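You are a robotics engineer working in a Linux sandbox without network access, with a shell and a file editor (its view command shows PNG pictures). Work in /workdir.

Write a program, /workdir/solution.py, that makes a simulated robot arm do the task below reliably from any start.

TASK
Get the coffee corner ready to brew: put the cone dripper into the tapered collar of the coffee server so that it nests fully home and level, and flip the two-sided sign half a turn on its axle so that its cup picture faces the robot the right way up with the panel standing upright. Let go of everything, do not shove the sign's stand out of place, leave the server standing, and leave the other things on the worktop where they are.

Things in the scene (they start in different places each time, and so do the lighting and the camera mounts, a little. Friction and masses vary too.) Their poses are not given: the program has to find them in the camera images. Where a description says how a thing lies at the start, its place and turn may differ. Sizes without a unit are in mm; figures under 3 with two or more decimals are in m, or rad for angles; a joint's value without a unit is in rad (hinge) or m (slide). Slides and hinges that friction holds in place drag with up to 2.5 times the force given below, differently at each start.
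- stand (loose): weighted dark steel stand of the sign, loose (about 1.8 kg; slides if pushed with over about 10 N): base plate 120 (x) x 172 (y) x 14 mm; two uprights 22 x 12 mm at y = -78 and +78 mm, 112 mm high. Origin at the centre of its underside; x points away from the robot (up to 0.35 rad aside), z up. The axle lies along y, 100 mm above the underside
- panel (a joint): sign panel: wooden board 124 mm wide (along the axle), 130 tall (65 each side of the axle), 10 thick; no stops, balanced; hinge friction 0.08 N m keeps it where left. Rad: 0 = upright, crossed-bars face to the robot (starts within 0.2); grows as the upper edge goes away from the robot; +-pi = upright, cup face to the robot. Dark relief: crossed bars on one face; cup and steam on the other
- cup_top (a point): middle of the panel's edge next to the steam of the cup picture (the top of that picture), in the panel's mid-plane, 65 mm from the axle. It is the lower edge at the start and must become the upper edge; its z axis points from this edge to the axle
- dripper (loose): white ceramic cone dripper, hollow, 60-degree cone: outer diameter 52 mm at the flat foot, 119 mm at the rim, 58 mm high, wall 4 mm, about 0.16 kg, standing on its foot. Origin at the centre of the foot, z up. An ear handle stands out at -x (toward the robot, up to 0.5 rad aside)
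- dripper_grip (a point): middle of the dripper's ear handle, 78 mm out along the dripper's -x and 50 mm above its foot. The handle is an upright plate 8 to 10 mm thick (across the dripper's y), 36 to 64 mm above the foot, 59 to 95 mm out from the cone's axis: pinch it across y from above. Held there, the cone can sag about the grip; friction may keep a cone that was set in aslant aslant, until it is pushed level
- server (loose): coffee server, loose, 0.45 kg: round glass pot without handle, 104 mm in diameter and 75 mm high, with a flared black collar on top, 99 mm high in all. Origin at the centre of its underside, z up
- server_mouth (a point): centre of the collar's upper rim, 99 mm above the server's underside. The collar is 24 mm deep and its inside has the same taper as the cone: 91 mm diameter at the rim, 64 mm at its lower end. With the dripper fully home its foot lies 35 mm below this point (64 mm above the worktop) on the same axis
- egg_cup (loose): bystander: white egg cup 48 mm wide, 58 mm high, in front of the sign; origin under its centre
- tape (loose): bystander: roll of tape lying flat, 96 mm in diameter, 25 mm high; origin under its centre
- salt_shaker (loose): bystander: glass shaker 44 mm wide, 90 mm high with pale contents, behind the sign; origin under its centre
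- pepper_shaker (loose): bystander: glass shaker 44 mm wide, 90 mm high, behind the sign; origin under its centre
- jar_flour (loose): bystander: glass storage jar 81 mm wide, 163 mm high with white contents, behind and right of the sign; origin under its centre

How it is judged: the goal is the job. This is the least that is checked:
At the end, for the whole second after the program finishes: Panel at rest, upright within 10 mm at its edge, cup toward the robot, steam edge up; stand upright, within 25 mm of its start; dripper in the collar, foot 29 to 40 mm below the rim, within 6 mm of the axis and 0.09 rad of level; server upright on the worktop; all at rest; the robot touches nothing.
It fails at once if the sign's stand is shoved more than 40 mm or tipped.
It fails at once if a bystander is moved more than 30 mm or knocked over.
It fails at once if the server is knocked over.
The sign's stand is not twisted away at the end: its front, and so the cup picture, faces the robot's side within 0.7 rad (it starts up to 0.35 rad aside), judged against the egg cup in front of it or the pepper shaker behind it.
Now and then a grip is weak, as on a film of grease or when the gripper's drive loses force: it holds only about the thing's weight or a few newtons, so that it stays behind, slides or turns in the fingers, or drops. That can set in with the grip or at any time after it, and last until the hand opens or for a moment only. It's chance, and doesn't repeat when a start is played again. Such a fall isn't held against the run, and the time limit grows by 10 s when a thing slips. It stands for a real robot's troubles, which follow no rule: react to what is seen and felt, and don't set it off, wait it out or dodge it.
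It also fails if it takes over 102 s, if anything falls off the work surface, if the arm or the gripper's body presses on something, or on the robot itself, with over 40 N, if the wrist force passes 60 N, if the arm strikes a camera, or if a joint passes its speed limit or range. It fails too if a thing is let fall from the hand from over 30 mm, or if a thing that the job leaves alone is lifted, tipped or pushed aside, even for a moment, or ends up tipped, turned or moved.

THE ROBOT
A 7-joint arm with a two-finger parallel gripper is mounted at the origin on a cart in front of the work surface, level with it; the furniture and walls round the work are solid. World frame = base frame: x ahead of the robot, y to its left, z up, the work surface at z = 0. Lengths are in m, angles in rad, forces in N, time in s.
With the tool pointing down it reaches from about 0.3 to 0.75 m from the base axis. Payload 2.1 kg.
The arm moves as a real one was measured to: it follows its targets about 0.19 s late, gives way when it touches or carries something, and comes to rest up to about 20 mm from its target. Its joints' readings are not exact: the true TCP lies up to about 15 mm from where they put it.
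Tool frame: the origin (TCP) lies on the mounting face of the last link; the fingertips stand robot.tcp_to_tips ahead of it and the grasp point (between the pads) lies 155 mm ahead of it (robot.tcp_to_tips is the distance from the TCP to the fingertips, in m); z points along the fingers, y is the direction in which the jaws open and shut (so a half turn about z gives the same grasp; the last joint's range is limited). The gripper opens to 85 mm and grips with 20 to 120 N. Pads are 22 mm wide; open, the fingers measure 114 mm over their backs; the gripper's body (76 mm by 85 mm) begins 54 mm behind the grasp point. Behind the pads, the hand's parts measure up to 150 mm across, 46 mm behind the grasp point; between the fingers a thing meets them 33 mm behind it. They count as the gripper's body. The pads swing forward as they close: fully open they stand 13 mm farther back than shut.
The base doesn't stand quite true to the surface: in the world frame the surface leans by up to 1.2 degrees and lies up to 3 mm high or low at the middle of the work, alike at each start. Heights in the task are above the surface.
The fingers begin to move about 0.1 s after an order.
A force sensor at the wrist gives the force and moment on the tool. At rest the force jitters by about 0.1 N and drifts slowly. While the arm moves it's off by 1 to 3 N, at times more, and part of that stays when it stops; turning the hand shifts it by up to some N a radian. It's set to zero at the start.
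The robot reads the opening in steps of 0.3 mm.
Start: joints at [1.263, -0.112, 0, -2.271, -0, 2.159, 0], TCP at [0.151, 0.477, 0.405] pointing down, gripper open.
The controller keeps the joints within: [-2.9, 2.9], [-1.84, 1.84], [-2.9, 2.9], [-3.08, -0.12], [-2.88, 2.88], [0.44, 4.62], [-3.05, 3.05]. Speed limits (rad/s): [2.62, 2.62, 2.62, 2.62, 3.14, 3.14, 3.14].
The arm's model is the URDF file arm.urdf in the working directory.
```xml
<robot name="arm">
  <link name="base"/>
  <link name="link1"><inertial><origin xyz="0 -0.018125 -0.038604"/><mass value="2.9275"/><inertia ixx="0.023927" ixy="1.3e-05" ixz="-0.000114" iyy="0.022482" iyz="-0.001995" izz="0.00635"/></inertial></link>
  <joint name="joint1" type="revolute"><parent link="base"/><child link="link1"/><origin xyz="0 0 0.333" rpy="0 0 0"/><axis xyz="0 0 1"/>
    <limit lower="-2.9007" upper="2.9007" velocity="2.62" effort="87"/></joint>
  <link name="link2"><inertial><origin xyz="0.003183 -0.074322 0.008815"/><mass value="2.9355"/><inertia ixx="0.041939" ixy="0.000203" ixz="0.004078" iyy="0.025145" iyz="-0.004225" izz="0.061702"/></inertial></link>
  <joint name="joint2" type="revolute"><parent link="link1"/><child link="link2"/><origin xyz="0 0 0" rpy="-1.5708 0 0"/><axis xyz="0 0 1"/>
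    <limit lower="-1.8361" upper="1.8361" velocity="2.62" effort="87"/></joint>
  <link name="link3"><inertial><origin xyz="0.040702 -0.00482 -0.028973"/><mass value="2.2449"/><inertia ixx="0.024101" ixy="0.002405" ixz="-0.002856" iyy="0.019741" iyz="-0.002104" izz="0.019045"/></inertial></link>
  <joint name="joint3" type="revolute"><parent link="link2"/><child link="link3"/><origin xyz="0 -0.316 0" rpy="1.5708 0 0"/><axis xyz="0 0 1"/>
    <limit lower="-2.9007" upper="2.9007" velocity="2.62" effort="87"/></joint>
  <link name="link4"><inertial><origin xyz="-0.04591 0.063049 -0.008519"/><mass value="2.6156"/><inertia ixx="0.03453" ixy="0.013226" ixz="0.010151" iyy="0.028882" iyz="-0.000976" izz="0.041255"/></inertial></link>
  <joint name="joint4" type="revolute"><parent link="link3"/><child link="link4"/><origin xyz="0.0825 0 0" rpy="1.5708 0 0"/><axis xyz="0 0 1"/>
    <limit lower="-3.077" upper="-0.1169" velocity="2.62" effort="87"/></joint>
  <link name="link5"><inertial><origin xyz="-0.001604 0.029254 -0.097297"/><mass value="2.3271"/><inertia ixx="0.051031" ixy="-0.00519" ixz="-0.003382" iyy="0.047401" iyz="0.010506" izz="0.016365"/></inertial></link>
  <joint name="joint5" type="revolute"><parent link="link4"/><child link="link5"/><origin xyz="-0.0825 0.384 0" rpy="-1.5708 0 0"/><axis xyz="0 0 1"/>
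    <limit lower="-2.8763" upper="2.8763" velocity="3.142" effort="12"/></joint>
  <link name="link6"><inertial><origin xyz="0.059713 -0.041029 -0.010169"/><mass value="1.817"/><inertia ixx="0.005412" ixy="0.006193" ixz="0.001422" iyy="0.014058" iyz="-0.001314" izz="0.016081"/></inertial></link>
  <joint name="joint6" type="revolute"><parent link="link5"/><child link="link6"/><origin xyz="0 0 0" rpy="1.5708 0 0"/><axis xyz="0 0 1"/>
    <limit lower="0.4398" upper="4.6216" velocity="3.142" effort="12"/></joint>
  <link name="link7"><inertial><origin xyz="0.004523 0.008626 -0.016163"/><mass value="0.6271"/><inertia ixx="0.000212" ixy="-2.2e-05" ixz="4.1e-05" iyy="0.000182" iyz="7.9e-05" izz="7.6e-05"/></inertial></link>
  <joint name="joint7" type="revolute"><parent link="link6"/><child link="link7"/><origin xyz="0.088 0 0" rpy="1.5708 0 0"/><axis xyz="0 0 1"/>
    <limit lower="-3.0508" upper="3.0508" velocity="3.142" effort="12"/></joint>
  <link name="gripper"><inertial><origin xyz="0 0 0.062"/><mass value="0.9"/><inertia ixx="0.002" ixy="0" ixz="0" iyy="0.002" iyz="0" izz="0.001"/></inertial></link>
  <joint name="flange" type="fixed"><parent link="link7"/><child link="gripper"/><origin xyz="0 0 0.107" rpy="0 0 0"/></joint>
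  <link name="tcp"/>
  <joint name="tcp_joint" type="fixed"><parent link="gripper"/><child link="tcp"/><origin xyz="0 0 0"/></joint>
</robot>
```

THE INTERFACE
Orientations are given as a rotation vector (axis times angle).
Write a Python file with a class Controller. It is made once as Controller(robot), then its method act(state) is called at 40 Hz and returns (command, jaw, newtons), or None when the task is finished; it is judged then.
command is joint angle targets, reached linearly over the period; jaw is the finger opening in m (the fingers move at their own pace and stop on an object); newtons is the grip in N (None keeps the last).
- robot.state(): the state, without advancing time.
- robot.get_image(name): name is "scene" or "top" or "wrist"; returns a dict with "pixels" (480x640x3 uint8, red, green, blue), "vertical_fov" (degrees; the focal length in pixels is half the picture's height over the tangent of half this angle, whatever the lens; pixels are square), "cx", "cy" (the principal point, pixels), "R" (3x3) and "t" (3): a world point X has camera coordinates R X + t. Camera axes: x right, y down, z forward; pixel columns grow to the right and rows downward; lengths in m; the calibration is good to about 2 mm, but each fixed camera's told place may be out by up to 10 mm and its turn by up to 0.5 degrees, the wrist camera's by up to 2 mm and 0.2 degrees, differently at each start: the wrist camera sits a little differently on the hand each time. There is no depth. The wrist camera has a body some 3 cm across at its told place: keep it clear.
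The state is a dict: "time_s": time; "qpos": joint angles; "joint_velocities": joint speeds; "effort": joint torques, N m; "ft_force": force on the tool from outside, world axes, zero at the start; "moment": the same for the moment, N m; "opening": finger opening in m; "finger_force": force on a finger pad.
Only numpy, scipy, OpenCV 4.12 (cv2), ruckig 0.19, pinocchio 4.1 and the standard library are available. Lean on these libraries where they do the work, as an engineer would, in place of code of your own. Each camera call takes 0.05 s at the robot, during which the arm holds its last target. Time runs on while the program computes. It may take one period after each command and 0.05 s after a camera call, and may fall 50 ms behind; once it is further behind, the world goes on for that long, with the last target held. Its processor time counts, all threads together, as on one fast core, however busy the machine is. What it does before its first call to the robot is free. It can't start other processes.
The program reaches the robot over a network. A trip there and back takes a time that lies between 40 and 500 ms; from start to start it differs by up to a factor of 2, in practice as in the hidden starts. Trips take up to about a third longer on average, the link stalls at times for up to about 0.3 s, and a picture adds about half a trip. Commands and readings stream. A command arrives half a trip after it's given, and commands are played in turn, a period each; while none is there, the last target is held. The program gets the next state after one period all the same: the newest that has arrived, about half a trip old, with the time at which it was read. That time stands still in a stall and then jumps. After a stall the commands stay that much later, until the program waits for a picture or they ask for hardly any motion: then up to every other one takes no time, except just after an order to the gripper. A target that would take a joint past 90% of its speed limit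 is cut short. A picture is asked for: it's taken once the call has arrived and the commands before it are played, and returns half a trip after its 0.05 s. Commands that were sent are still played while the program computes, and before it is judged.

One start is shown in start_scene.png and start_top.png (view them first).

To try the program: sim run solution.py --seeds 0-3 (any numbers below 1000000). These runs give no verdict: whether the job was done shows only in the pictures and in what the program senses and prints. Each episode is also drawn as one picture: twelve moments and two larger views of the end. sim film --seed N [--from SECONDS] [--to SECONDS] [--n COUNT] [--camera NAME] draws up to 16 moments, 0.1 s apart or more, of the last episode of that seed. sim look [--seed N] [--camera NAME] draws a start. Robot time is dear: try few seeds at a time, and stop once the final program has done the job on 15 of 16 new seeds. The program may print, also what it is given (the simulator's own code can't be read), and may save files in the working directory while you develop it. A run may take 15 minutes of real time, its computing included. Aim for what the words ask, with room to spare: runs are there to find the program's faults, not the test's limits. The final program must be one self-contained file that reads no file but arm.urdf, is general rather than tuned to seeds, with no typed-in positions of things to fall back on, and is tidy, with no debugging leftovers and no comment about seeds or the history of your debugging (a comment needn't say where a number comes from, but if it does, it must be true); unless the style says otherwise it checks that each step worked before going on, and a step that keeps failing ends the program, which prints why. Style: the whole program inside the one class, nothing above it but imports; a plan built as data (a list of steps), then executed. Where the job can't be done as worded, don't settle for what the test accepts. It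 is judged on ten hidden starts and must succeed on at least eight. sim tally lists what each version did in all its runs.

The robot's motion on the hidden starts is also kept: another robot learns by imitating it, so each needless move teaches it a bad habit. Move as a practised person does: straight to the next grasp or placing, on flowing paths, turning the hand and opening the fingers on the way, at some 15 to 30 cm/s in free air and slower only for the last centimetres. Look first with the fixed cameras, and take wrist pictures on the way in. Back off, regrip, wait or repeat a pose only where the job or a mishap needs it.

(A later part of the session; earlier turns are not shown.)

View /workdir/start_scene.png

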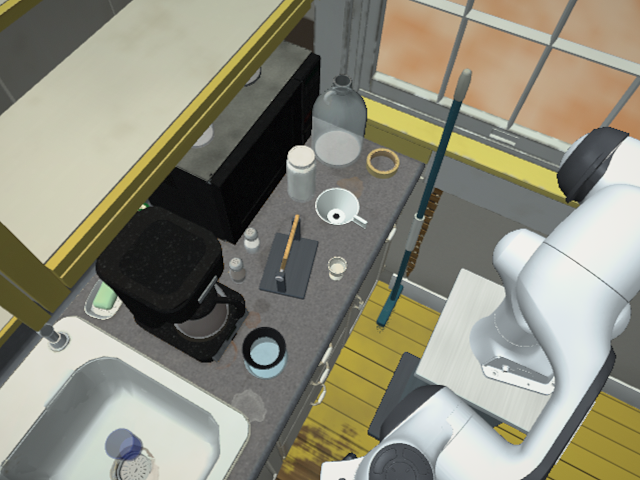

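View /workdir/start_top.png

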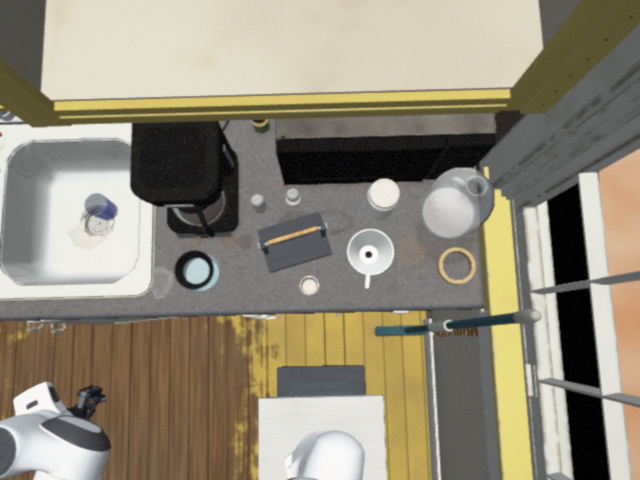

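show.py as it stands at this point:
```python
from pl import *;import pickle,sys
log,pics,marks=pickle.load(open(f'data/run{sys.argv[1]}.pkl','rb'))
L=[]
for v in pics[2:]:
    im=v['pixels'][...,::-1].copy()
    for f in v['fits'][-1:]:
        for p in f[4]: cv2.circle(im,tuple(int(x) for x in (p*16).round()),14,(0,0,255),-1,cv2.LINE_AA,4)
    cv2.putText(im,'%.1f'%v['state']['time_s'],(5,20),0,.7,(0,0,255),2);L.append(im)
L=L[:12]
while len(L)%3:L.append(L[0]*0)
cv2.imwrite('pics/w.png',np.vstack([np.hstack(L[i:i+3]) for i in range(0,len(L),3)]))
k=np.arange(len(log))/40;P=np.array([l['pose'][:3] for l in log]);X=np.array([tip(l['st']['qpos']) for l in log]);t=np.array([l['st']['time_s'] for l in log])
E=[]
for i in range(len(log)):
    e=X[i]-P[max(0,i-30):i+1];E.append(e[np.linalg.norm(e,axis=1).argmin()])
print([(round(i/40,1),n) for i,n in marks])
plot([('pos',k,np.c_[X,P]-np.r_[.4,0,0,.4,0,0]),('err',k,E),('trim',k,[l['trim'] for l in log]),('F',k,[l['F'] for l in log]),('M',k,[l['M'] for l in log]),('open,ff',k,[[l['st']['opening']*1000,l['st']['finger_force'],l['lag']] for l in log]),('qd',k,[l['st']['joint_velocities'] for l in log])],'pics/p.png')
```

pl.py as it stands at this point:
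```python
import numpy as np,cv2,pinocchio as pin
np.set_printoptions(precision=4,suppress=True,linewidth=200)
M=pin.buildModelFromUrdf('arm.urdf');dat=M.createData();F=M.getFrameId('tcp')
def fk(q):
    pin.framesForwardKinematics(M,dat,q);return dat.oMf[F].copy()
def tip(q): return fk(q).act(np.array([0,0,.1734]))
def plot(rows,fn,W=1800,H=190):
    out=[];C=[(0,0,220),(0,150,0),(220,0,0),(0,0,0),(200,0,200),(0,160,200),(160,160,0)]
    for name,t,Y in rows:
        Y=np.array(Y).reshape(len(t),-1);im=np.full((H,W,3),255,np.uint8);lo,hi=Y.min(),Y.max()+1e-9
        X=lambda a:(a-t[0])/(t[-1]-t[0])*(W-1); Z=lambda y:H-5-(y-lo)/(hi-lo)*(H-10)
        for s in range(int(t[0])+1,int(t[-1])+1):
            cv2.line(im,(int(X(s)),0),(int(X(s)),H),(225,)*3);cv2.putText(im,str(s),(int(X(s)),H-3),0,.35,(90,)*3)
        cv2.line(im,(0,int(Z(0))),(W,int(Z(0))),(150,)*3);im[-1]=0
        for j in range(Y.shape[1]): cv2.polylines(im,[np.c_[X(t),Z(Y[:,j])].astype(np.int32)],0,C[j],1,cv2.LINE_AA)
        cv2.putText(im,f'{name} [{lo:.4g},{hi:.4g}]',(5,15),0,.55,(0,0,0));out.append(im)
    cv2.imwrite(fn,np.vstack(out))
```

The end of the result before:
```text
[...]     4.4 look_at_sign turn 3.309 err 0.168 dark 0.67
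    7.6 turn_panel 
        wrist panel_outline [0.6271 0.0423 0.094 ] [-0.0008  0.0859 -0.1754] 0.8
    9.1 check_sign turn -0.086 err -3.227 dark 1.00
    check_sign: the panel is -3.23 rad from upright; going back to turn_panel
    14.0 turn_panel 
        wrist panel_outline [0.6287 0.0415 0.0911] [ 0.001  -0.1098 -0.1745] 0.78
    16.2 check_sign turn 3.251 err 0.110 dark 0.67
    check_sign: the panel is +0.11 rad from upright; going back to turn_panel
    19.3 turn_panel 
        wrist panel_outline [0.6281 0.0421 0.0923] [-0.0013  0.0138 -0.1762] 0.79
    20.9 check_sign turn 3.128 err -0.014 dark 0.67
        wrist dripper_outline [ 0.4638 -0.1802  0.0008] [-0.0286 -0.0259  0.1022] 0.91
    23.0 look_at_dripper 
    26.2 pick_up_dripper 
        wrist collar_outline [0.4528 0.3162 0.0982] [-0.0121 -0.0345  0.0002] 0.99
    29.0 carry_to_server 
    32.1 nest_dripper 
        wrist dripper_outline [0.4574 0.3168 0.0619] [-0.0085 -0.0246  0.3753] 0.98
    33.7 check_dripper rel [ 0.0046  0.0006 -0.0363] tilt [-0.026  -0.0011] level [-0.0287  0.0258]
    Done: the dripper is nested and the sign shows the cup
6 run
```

```bash
cd /workdir; mkdir -p data/b1; cp data/run*.pkl data/b1; python3 show.py 7; cp pics/w.png pics/w7.png; python3 show.py 4;  cp pics/p.png pics/p4.png; python3 show.py 3
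```

View /workdir/pics/w7.png

View /workdir/pics/p4.png

View /workdir/pics/p.png

```text
[(0.0, 'look_at_sign'), (2.8, 'turn_panel'), (6.0, 'check_sign'), (7.0, 'turn_panel'), (11.9, 'check_sign'), (13.5, 'turn_panel'), (16.6, 'check_sign'), (17.6, 'look_at_dripper'), (19.2, 'pick_up_dripper'), (22.4, 'carry_to_server'), (24.7, 'nest_dripper'), (27.8, 'check_dripper')]
[(0.0, 'look_at_dripper'), (1.8, 'pick_up_dripper'), (5.7, 'carry_to_server'), (7.7, 'nest_dripper'), (10.8, 'check_dripper'), (11.8, 'look_at_sign'), (13.2, 'turn_panel'), (17.9, 'check_sign')]
[(0.0, 'look_at_dripper'), (1.7, 'pick_up_dripper'), (4.8, 'carry_to_server'), (6.9, 'nest_dripper'), (10.0, 'check_dripper'), (11.0, 'look_at_sign'), (12.3, 'turn_panel'), (16.9, 'check_sign')]
```

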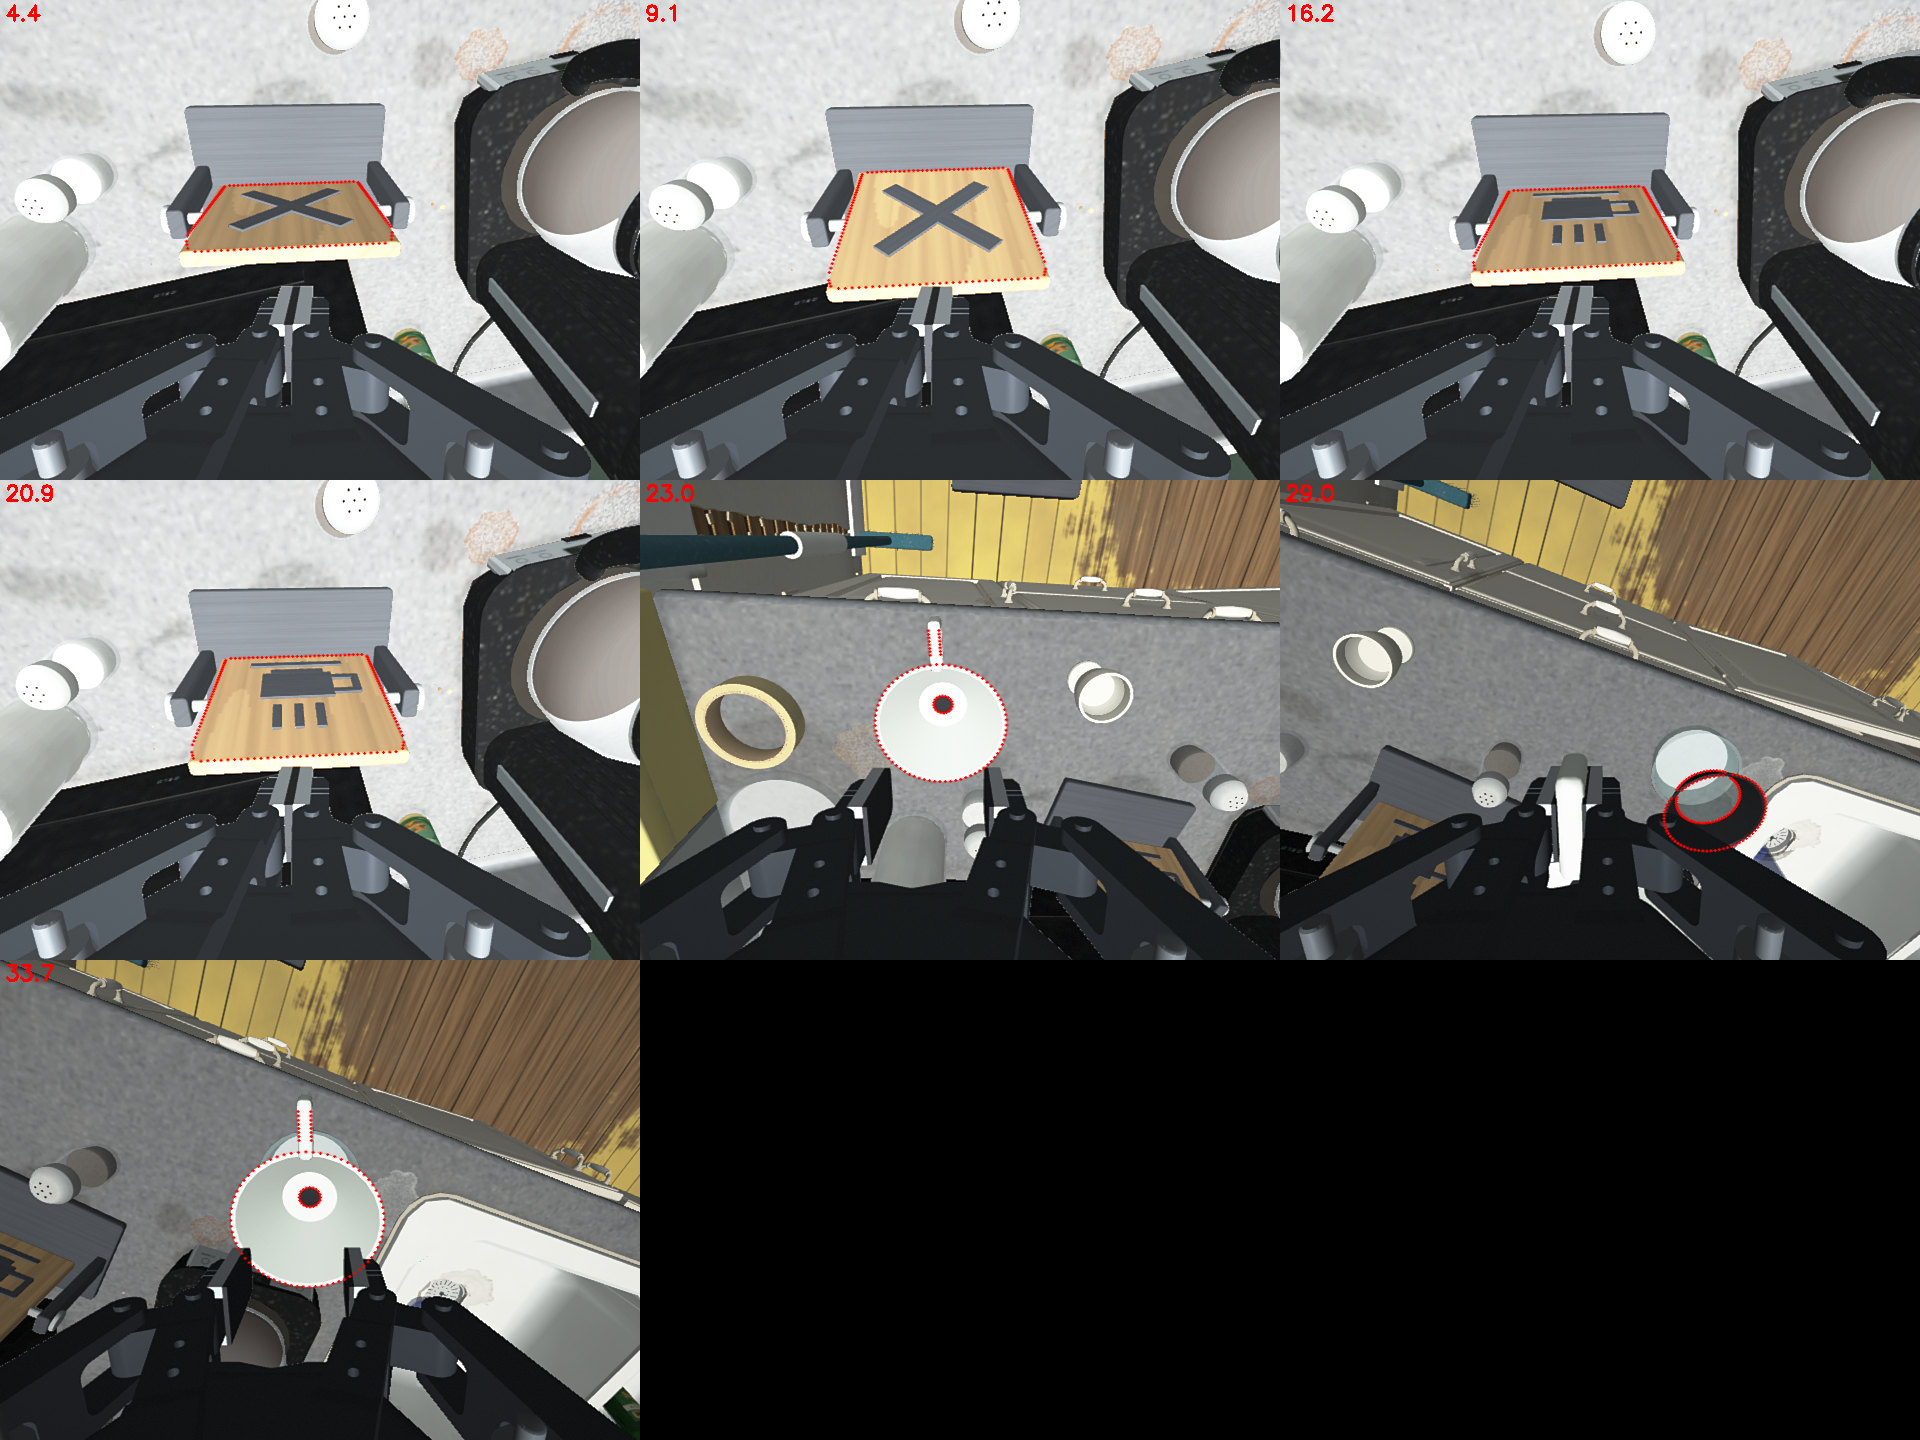

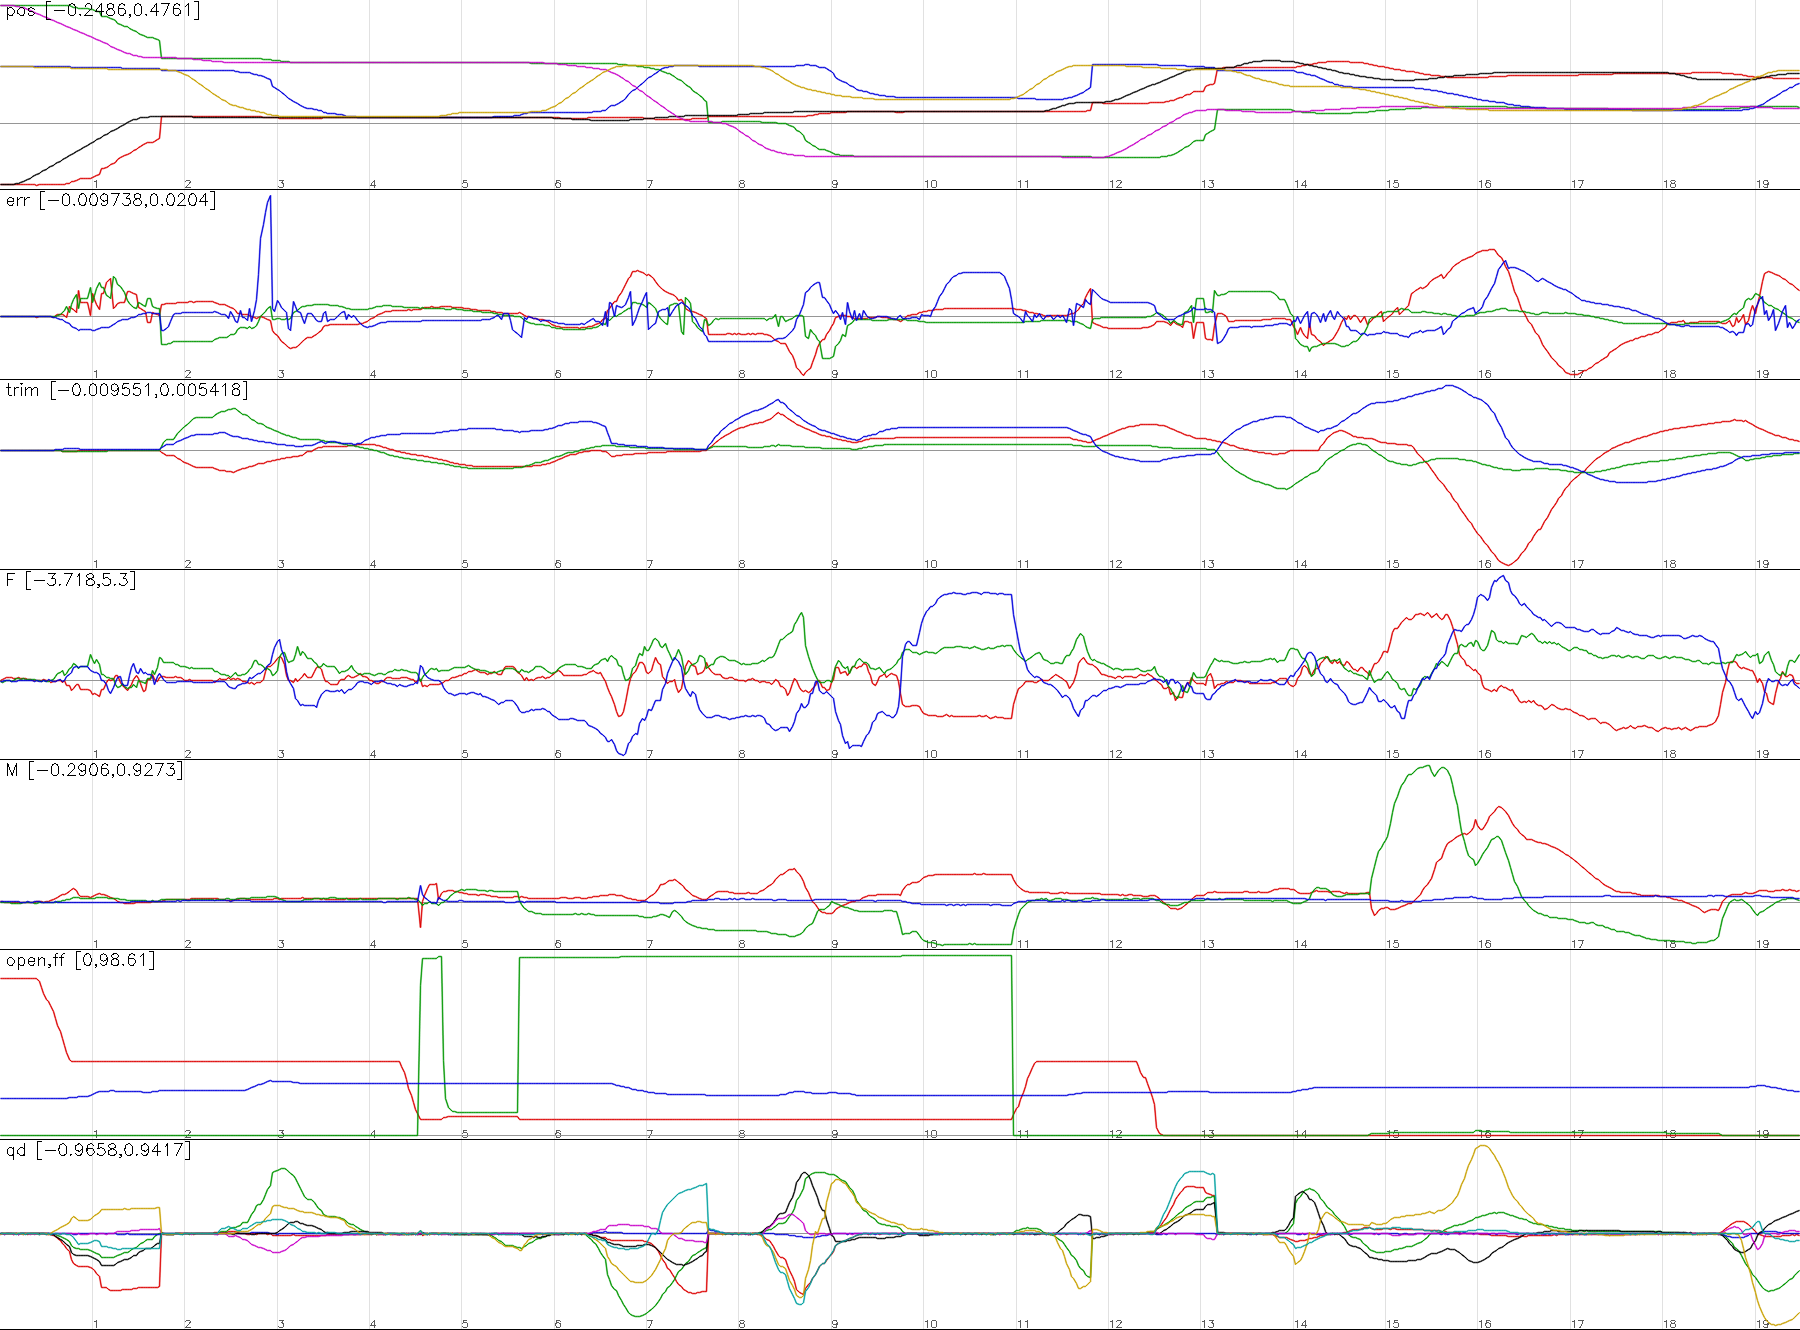

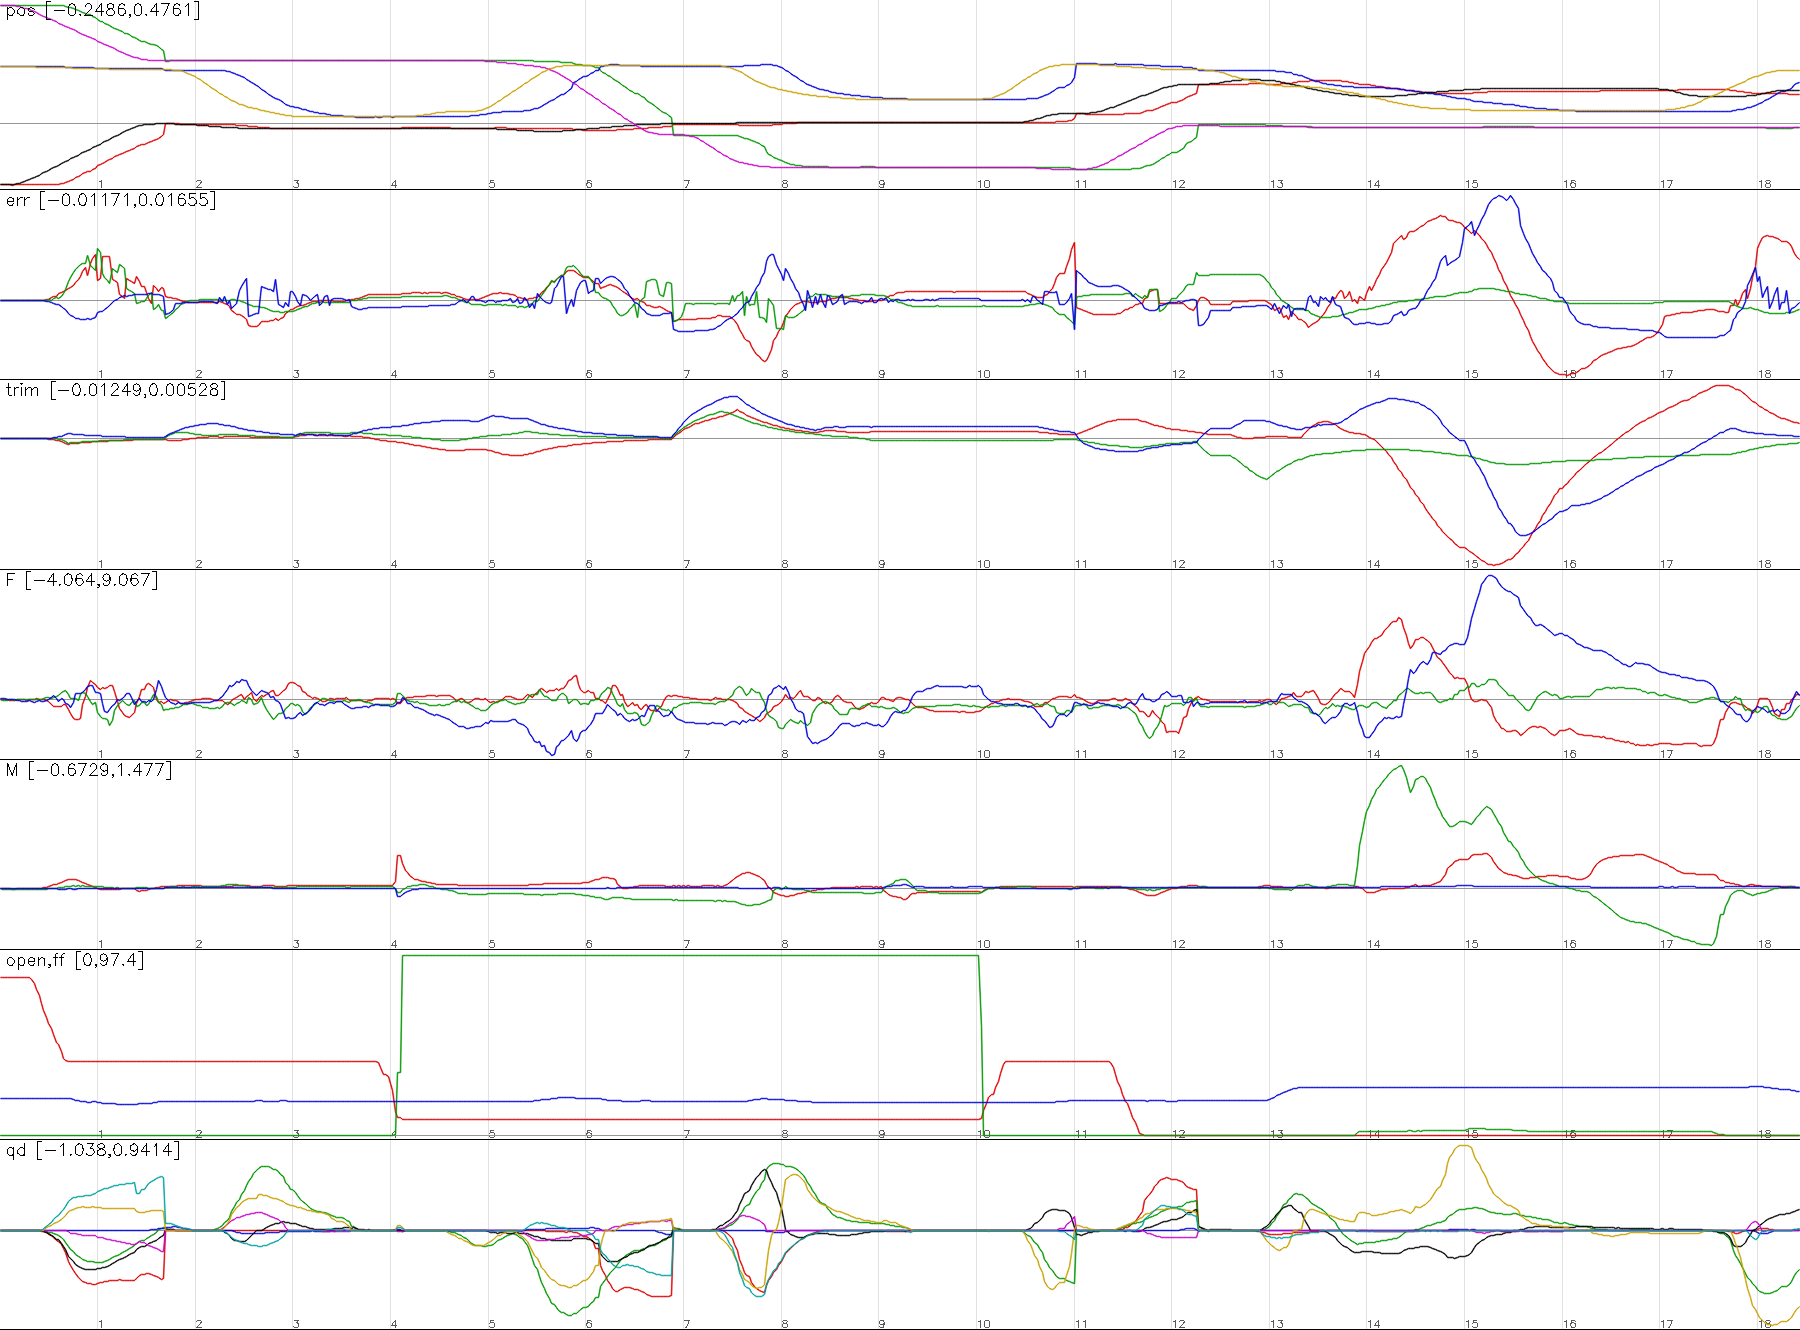

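```bash
cd /workdir; cat > hold.py <<'E'
from pl import *;import pickle,sys
rows=[]
for f in sys.argv[1:]:
    log,pics,marks=pickle.load(open(f'data/run{f}.pkl','rb'))
    I=[i for i,l in enumerate(log) if l['st']['finger_force']>8 and l['st']['opening']>.004];L=log[I[0]-15:I[-1]+15];k=np.arange(len(L))/40
    rows.append((f+' My,ff/500,z,Fz/30,Mx',k,[[np.clip(l['M'][1]-L[0]['M'][1],-.25,.25),l['st']['finger_force']/500,tip(l['st']['qpos'])[2],np.clip((l['F'][2]-L[0]['F'][2])/30,-.3,.3)] for l in L]))
plot(rows,'pics/p.png',W=1500,H=230)
E
python3 hold.py 2 3 4 5 6 7; python3 -c "
import pickle
for s in (7,2,4):
  v=pickle.load(open(f'data/run{s}.pkl','rb'))[1];v=[a for a in v if a['fits'] and 'panel' in a['fits'][0][0]][0];r=int(v['fits'][0][4][:,1].max());print(v['pixels'][r-14:r+18:2,250].tolist())"
```

View /workdir/pics/p.png

```text
[[164, 137, 101], [162, 137, 101], [163, 137, 101], [163, 138, 101], [163, 137, 100], [168, 138, 101], [255, 250, 191], [255, 255, 230], [255, 254, 228], [255, 254, 229], [255, 254, 231], [255, 255, 231], [255, 255, 230], [255, 255, 248], [1, 8, 12], [24, 28, 26]]
[[191, 161, 117], [191, 160, 116], [191, 160, 116], [190, 160, 116], [221, 185, 133], [255, 246, 192], [255, 253, 219], [255, 254, 222], [255, 254, 226], [255, 254, 225], [255, 254, 222], [255, 250, 195], [190, 180, 170], [180, 182, 185], [197, 198, 200], [208, 213, 213]]
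[[253, 236, 181], [253, 236, 180], [252, 235, 179], [252, 235, 179], [253, 229, 168], [162, 156, 156], [156, 157, 158], [159, 159, 159], [163, 164, 163], [174, 175, 173], [55, 48, 41], [40, 32, 26], [42, 34, 29], [41, 32, 28], [41, 33, 28], [40, 33, 27]]
```

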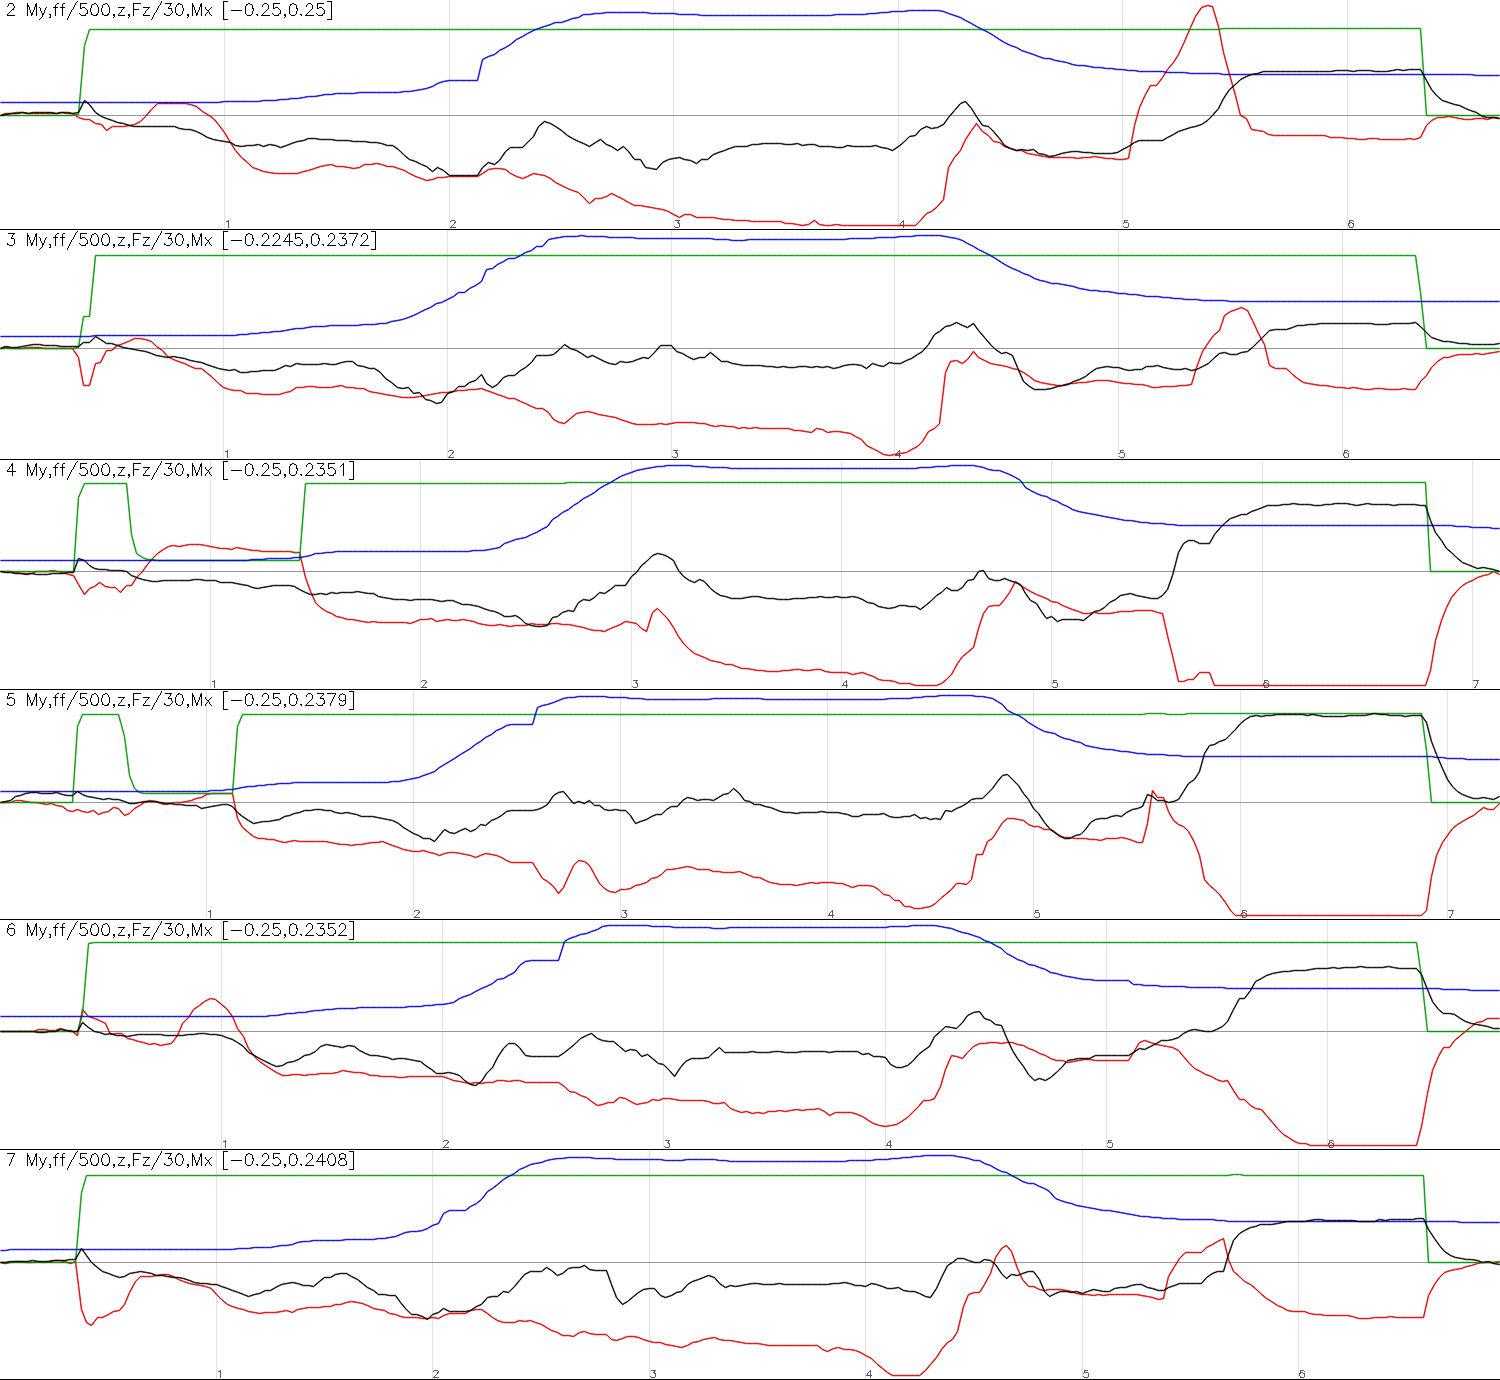

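```bash
cd /workdir; cat > a7.py <<'E'
from pl import *;import pickle
def feats(log):
    out=[];last=None;A=np.zeros(6);Mf=np.zeros(3);G=None
    for l in log:
        s=l['st']
        if last and s['time_s']<=last[0]: continue
        J=pin.computeFrameJacobian(M,dat,s['qpos'],F,pin.LOCAL_WORLD_ALIGNED);v=J@s['joint_velocities'];R=fk(s['qpos']).rotation
        a=(v-last[1])/(s['time_s']-last[0]) if last and s['time_s']-last[0]<.1 else np.zeros(6);last=(s['time_s'],v)
        G=R.T@[0,0,-1] if G is None else G+.3*(R.T@[0,0,-1]-G)
        A=A+.3*(np.r_[R.T@a[:3],R.T@a[3:]]-A);Mf=Mf+.3*(R.T@s['moment']-Mf);out.append((G,A,Mf,s['finger_force'],tip(s['qpos'])[2],s['time_s']))
    return out
X=[];Y=[];S=[]
for f in range(2,8):
    o=feats(pickle.load(open(f'data/run{f}.pkl','rb'))[0]);I=[i for i,a in enumerate(o) if a[3]>50 and a[4]>.046];j=max(i for i in I if o[i][4]>.12);o=o[I[0]:j]
    x=np.array([[a[0][0],a[1][0],a[1][2],a[1][4]] for a in o]);x[:,0]-=x[0,0];y=np.array([a[2][1] for a in o]);X.append(x);Y.append(y-y[0]);S.append([a[5] for a in o])
w=np.linalg.lstsq(np.vstack(X),np.hstack(Y),rcond=None)[0];print(w)
plot([('res',np.arange(len(y))/40,np.c_[y-x@w,y-x[:,0]*w[0]]) for x,y in zip(X,Y)],'pics/p.png',W=1200,H=150)
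E
python3 a7.py
```

View /workdir/pics/p.png

```text
[ 1.737  -0.173   0.0099 -0.013 ]
```

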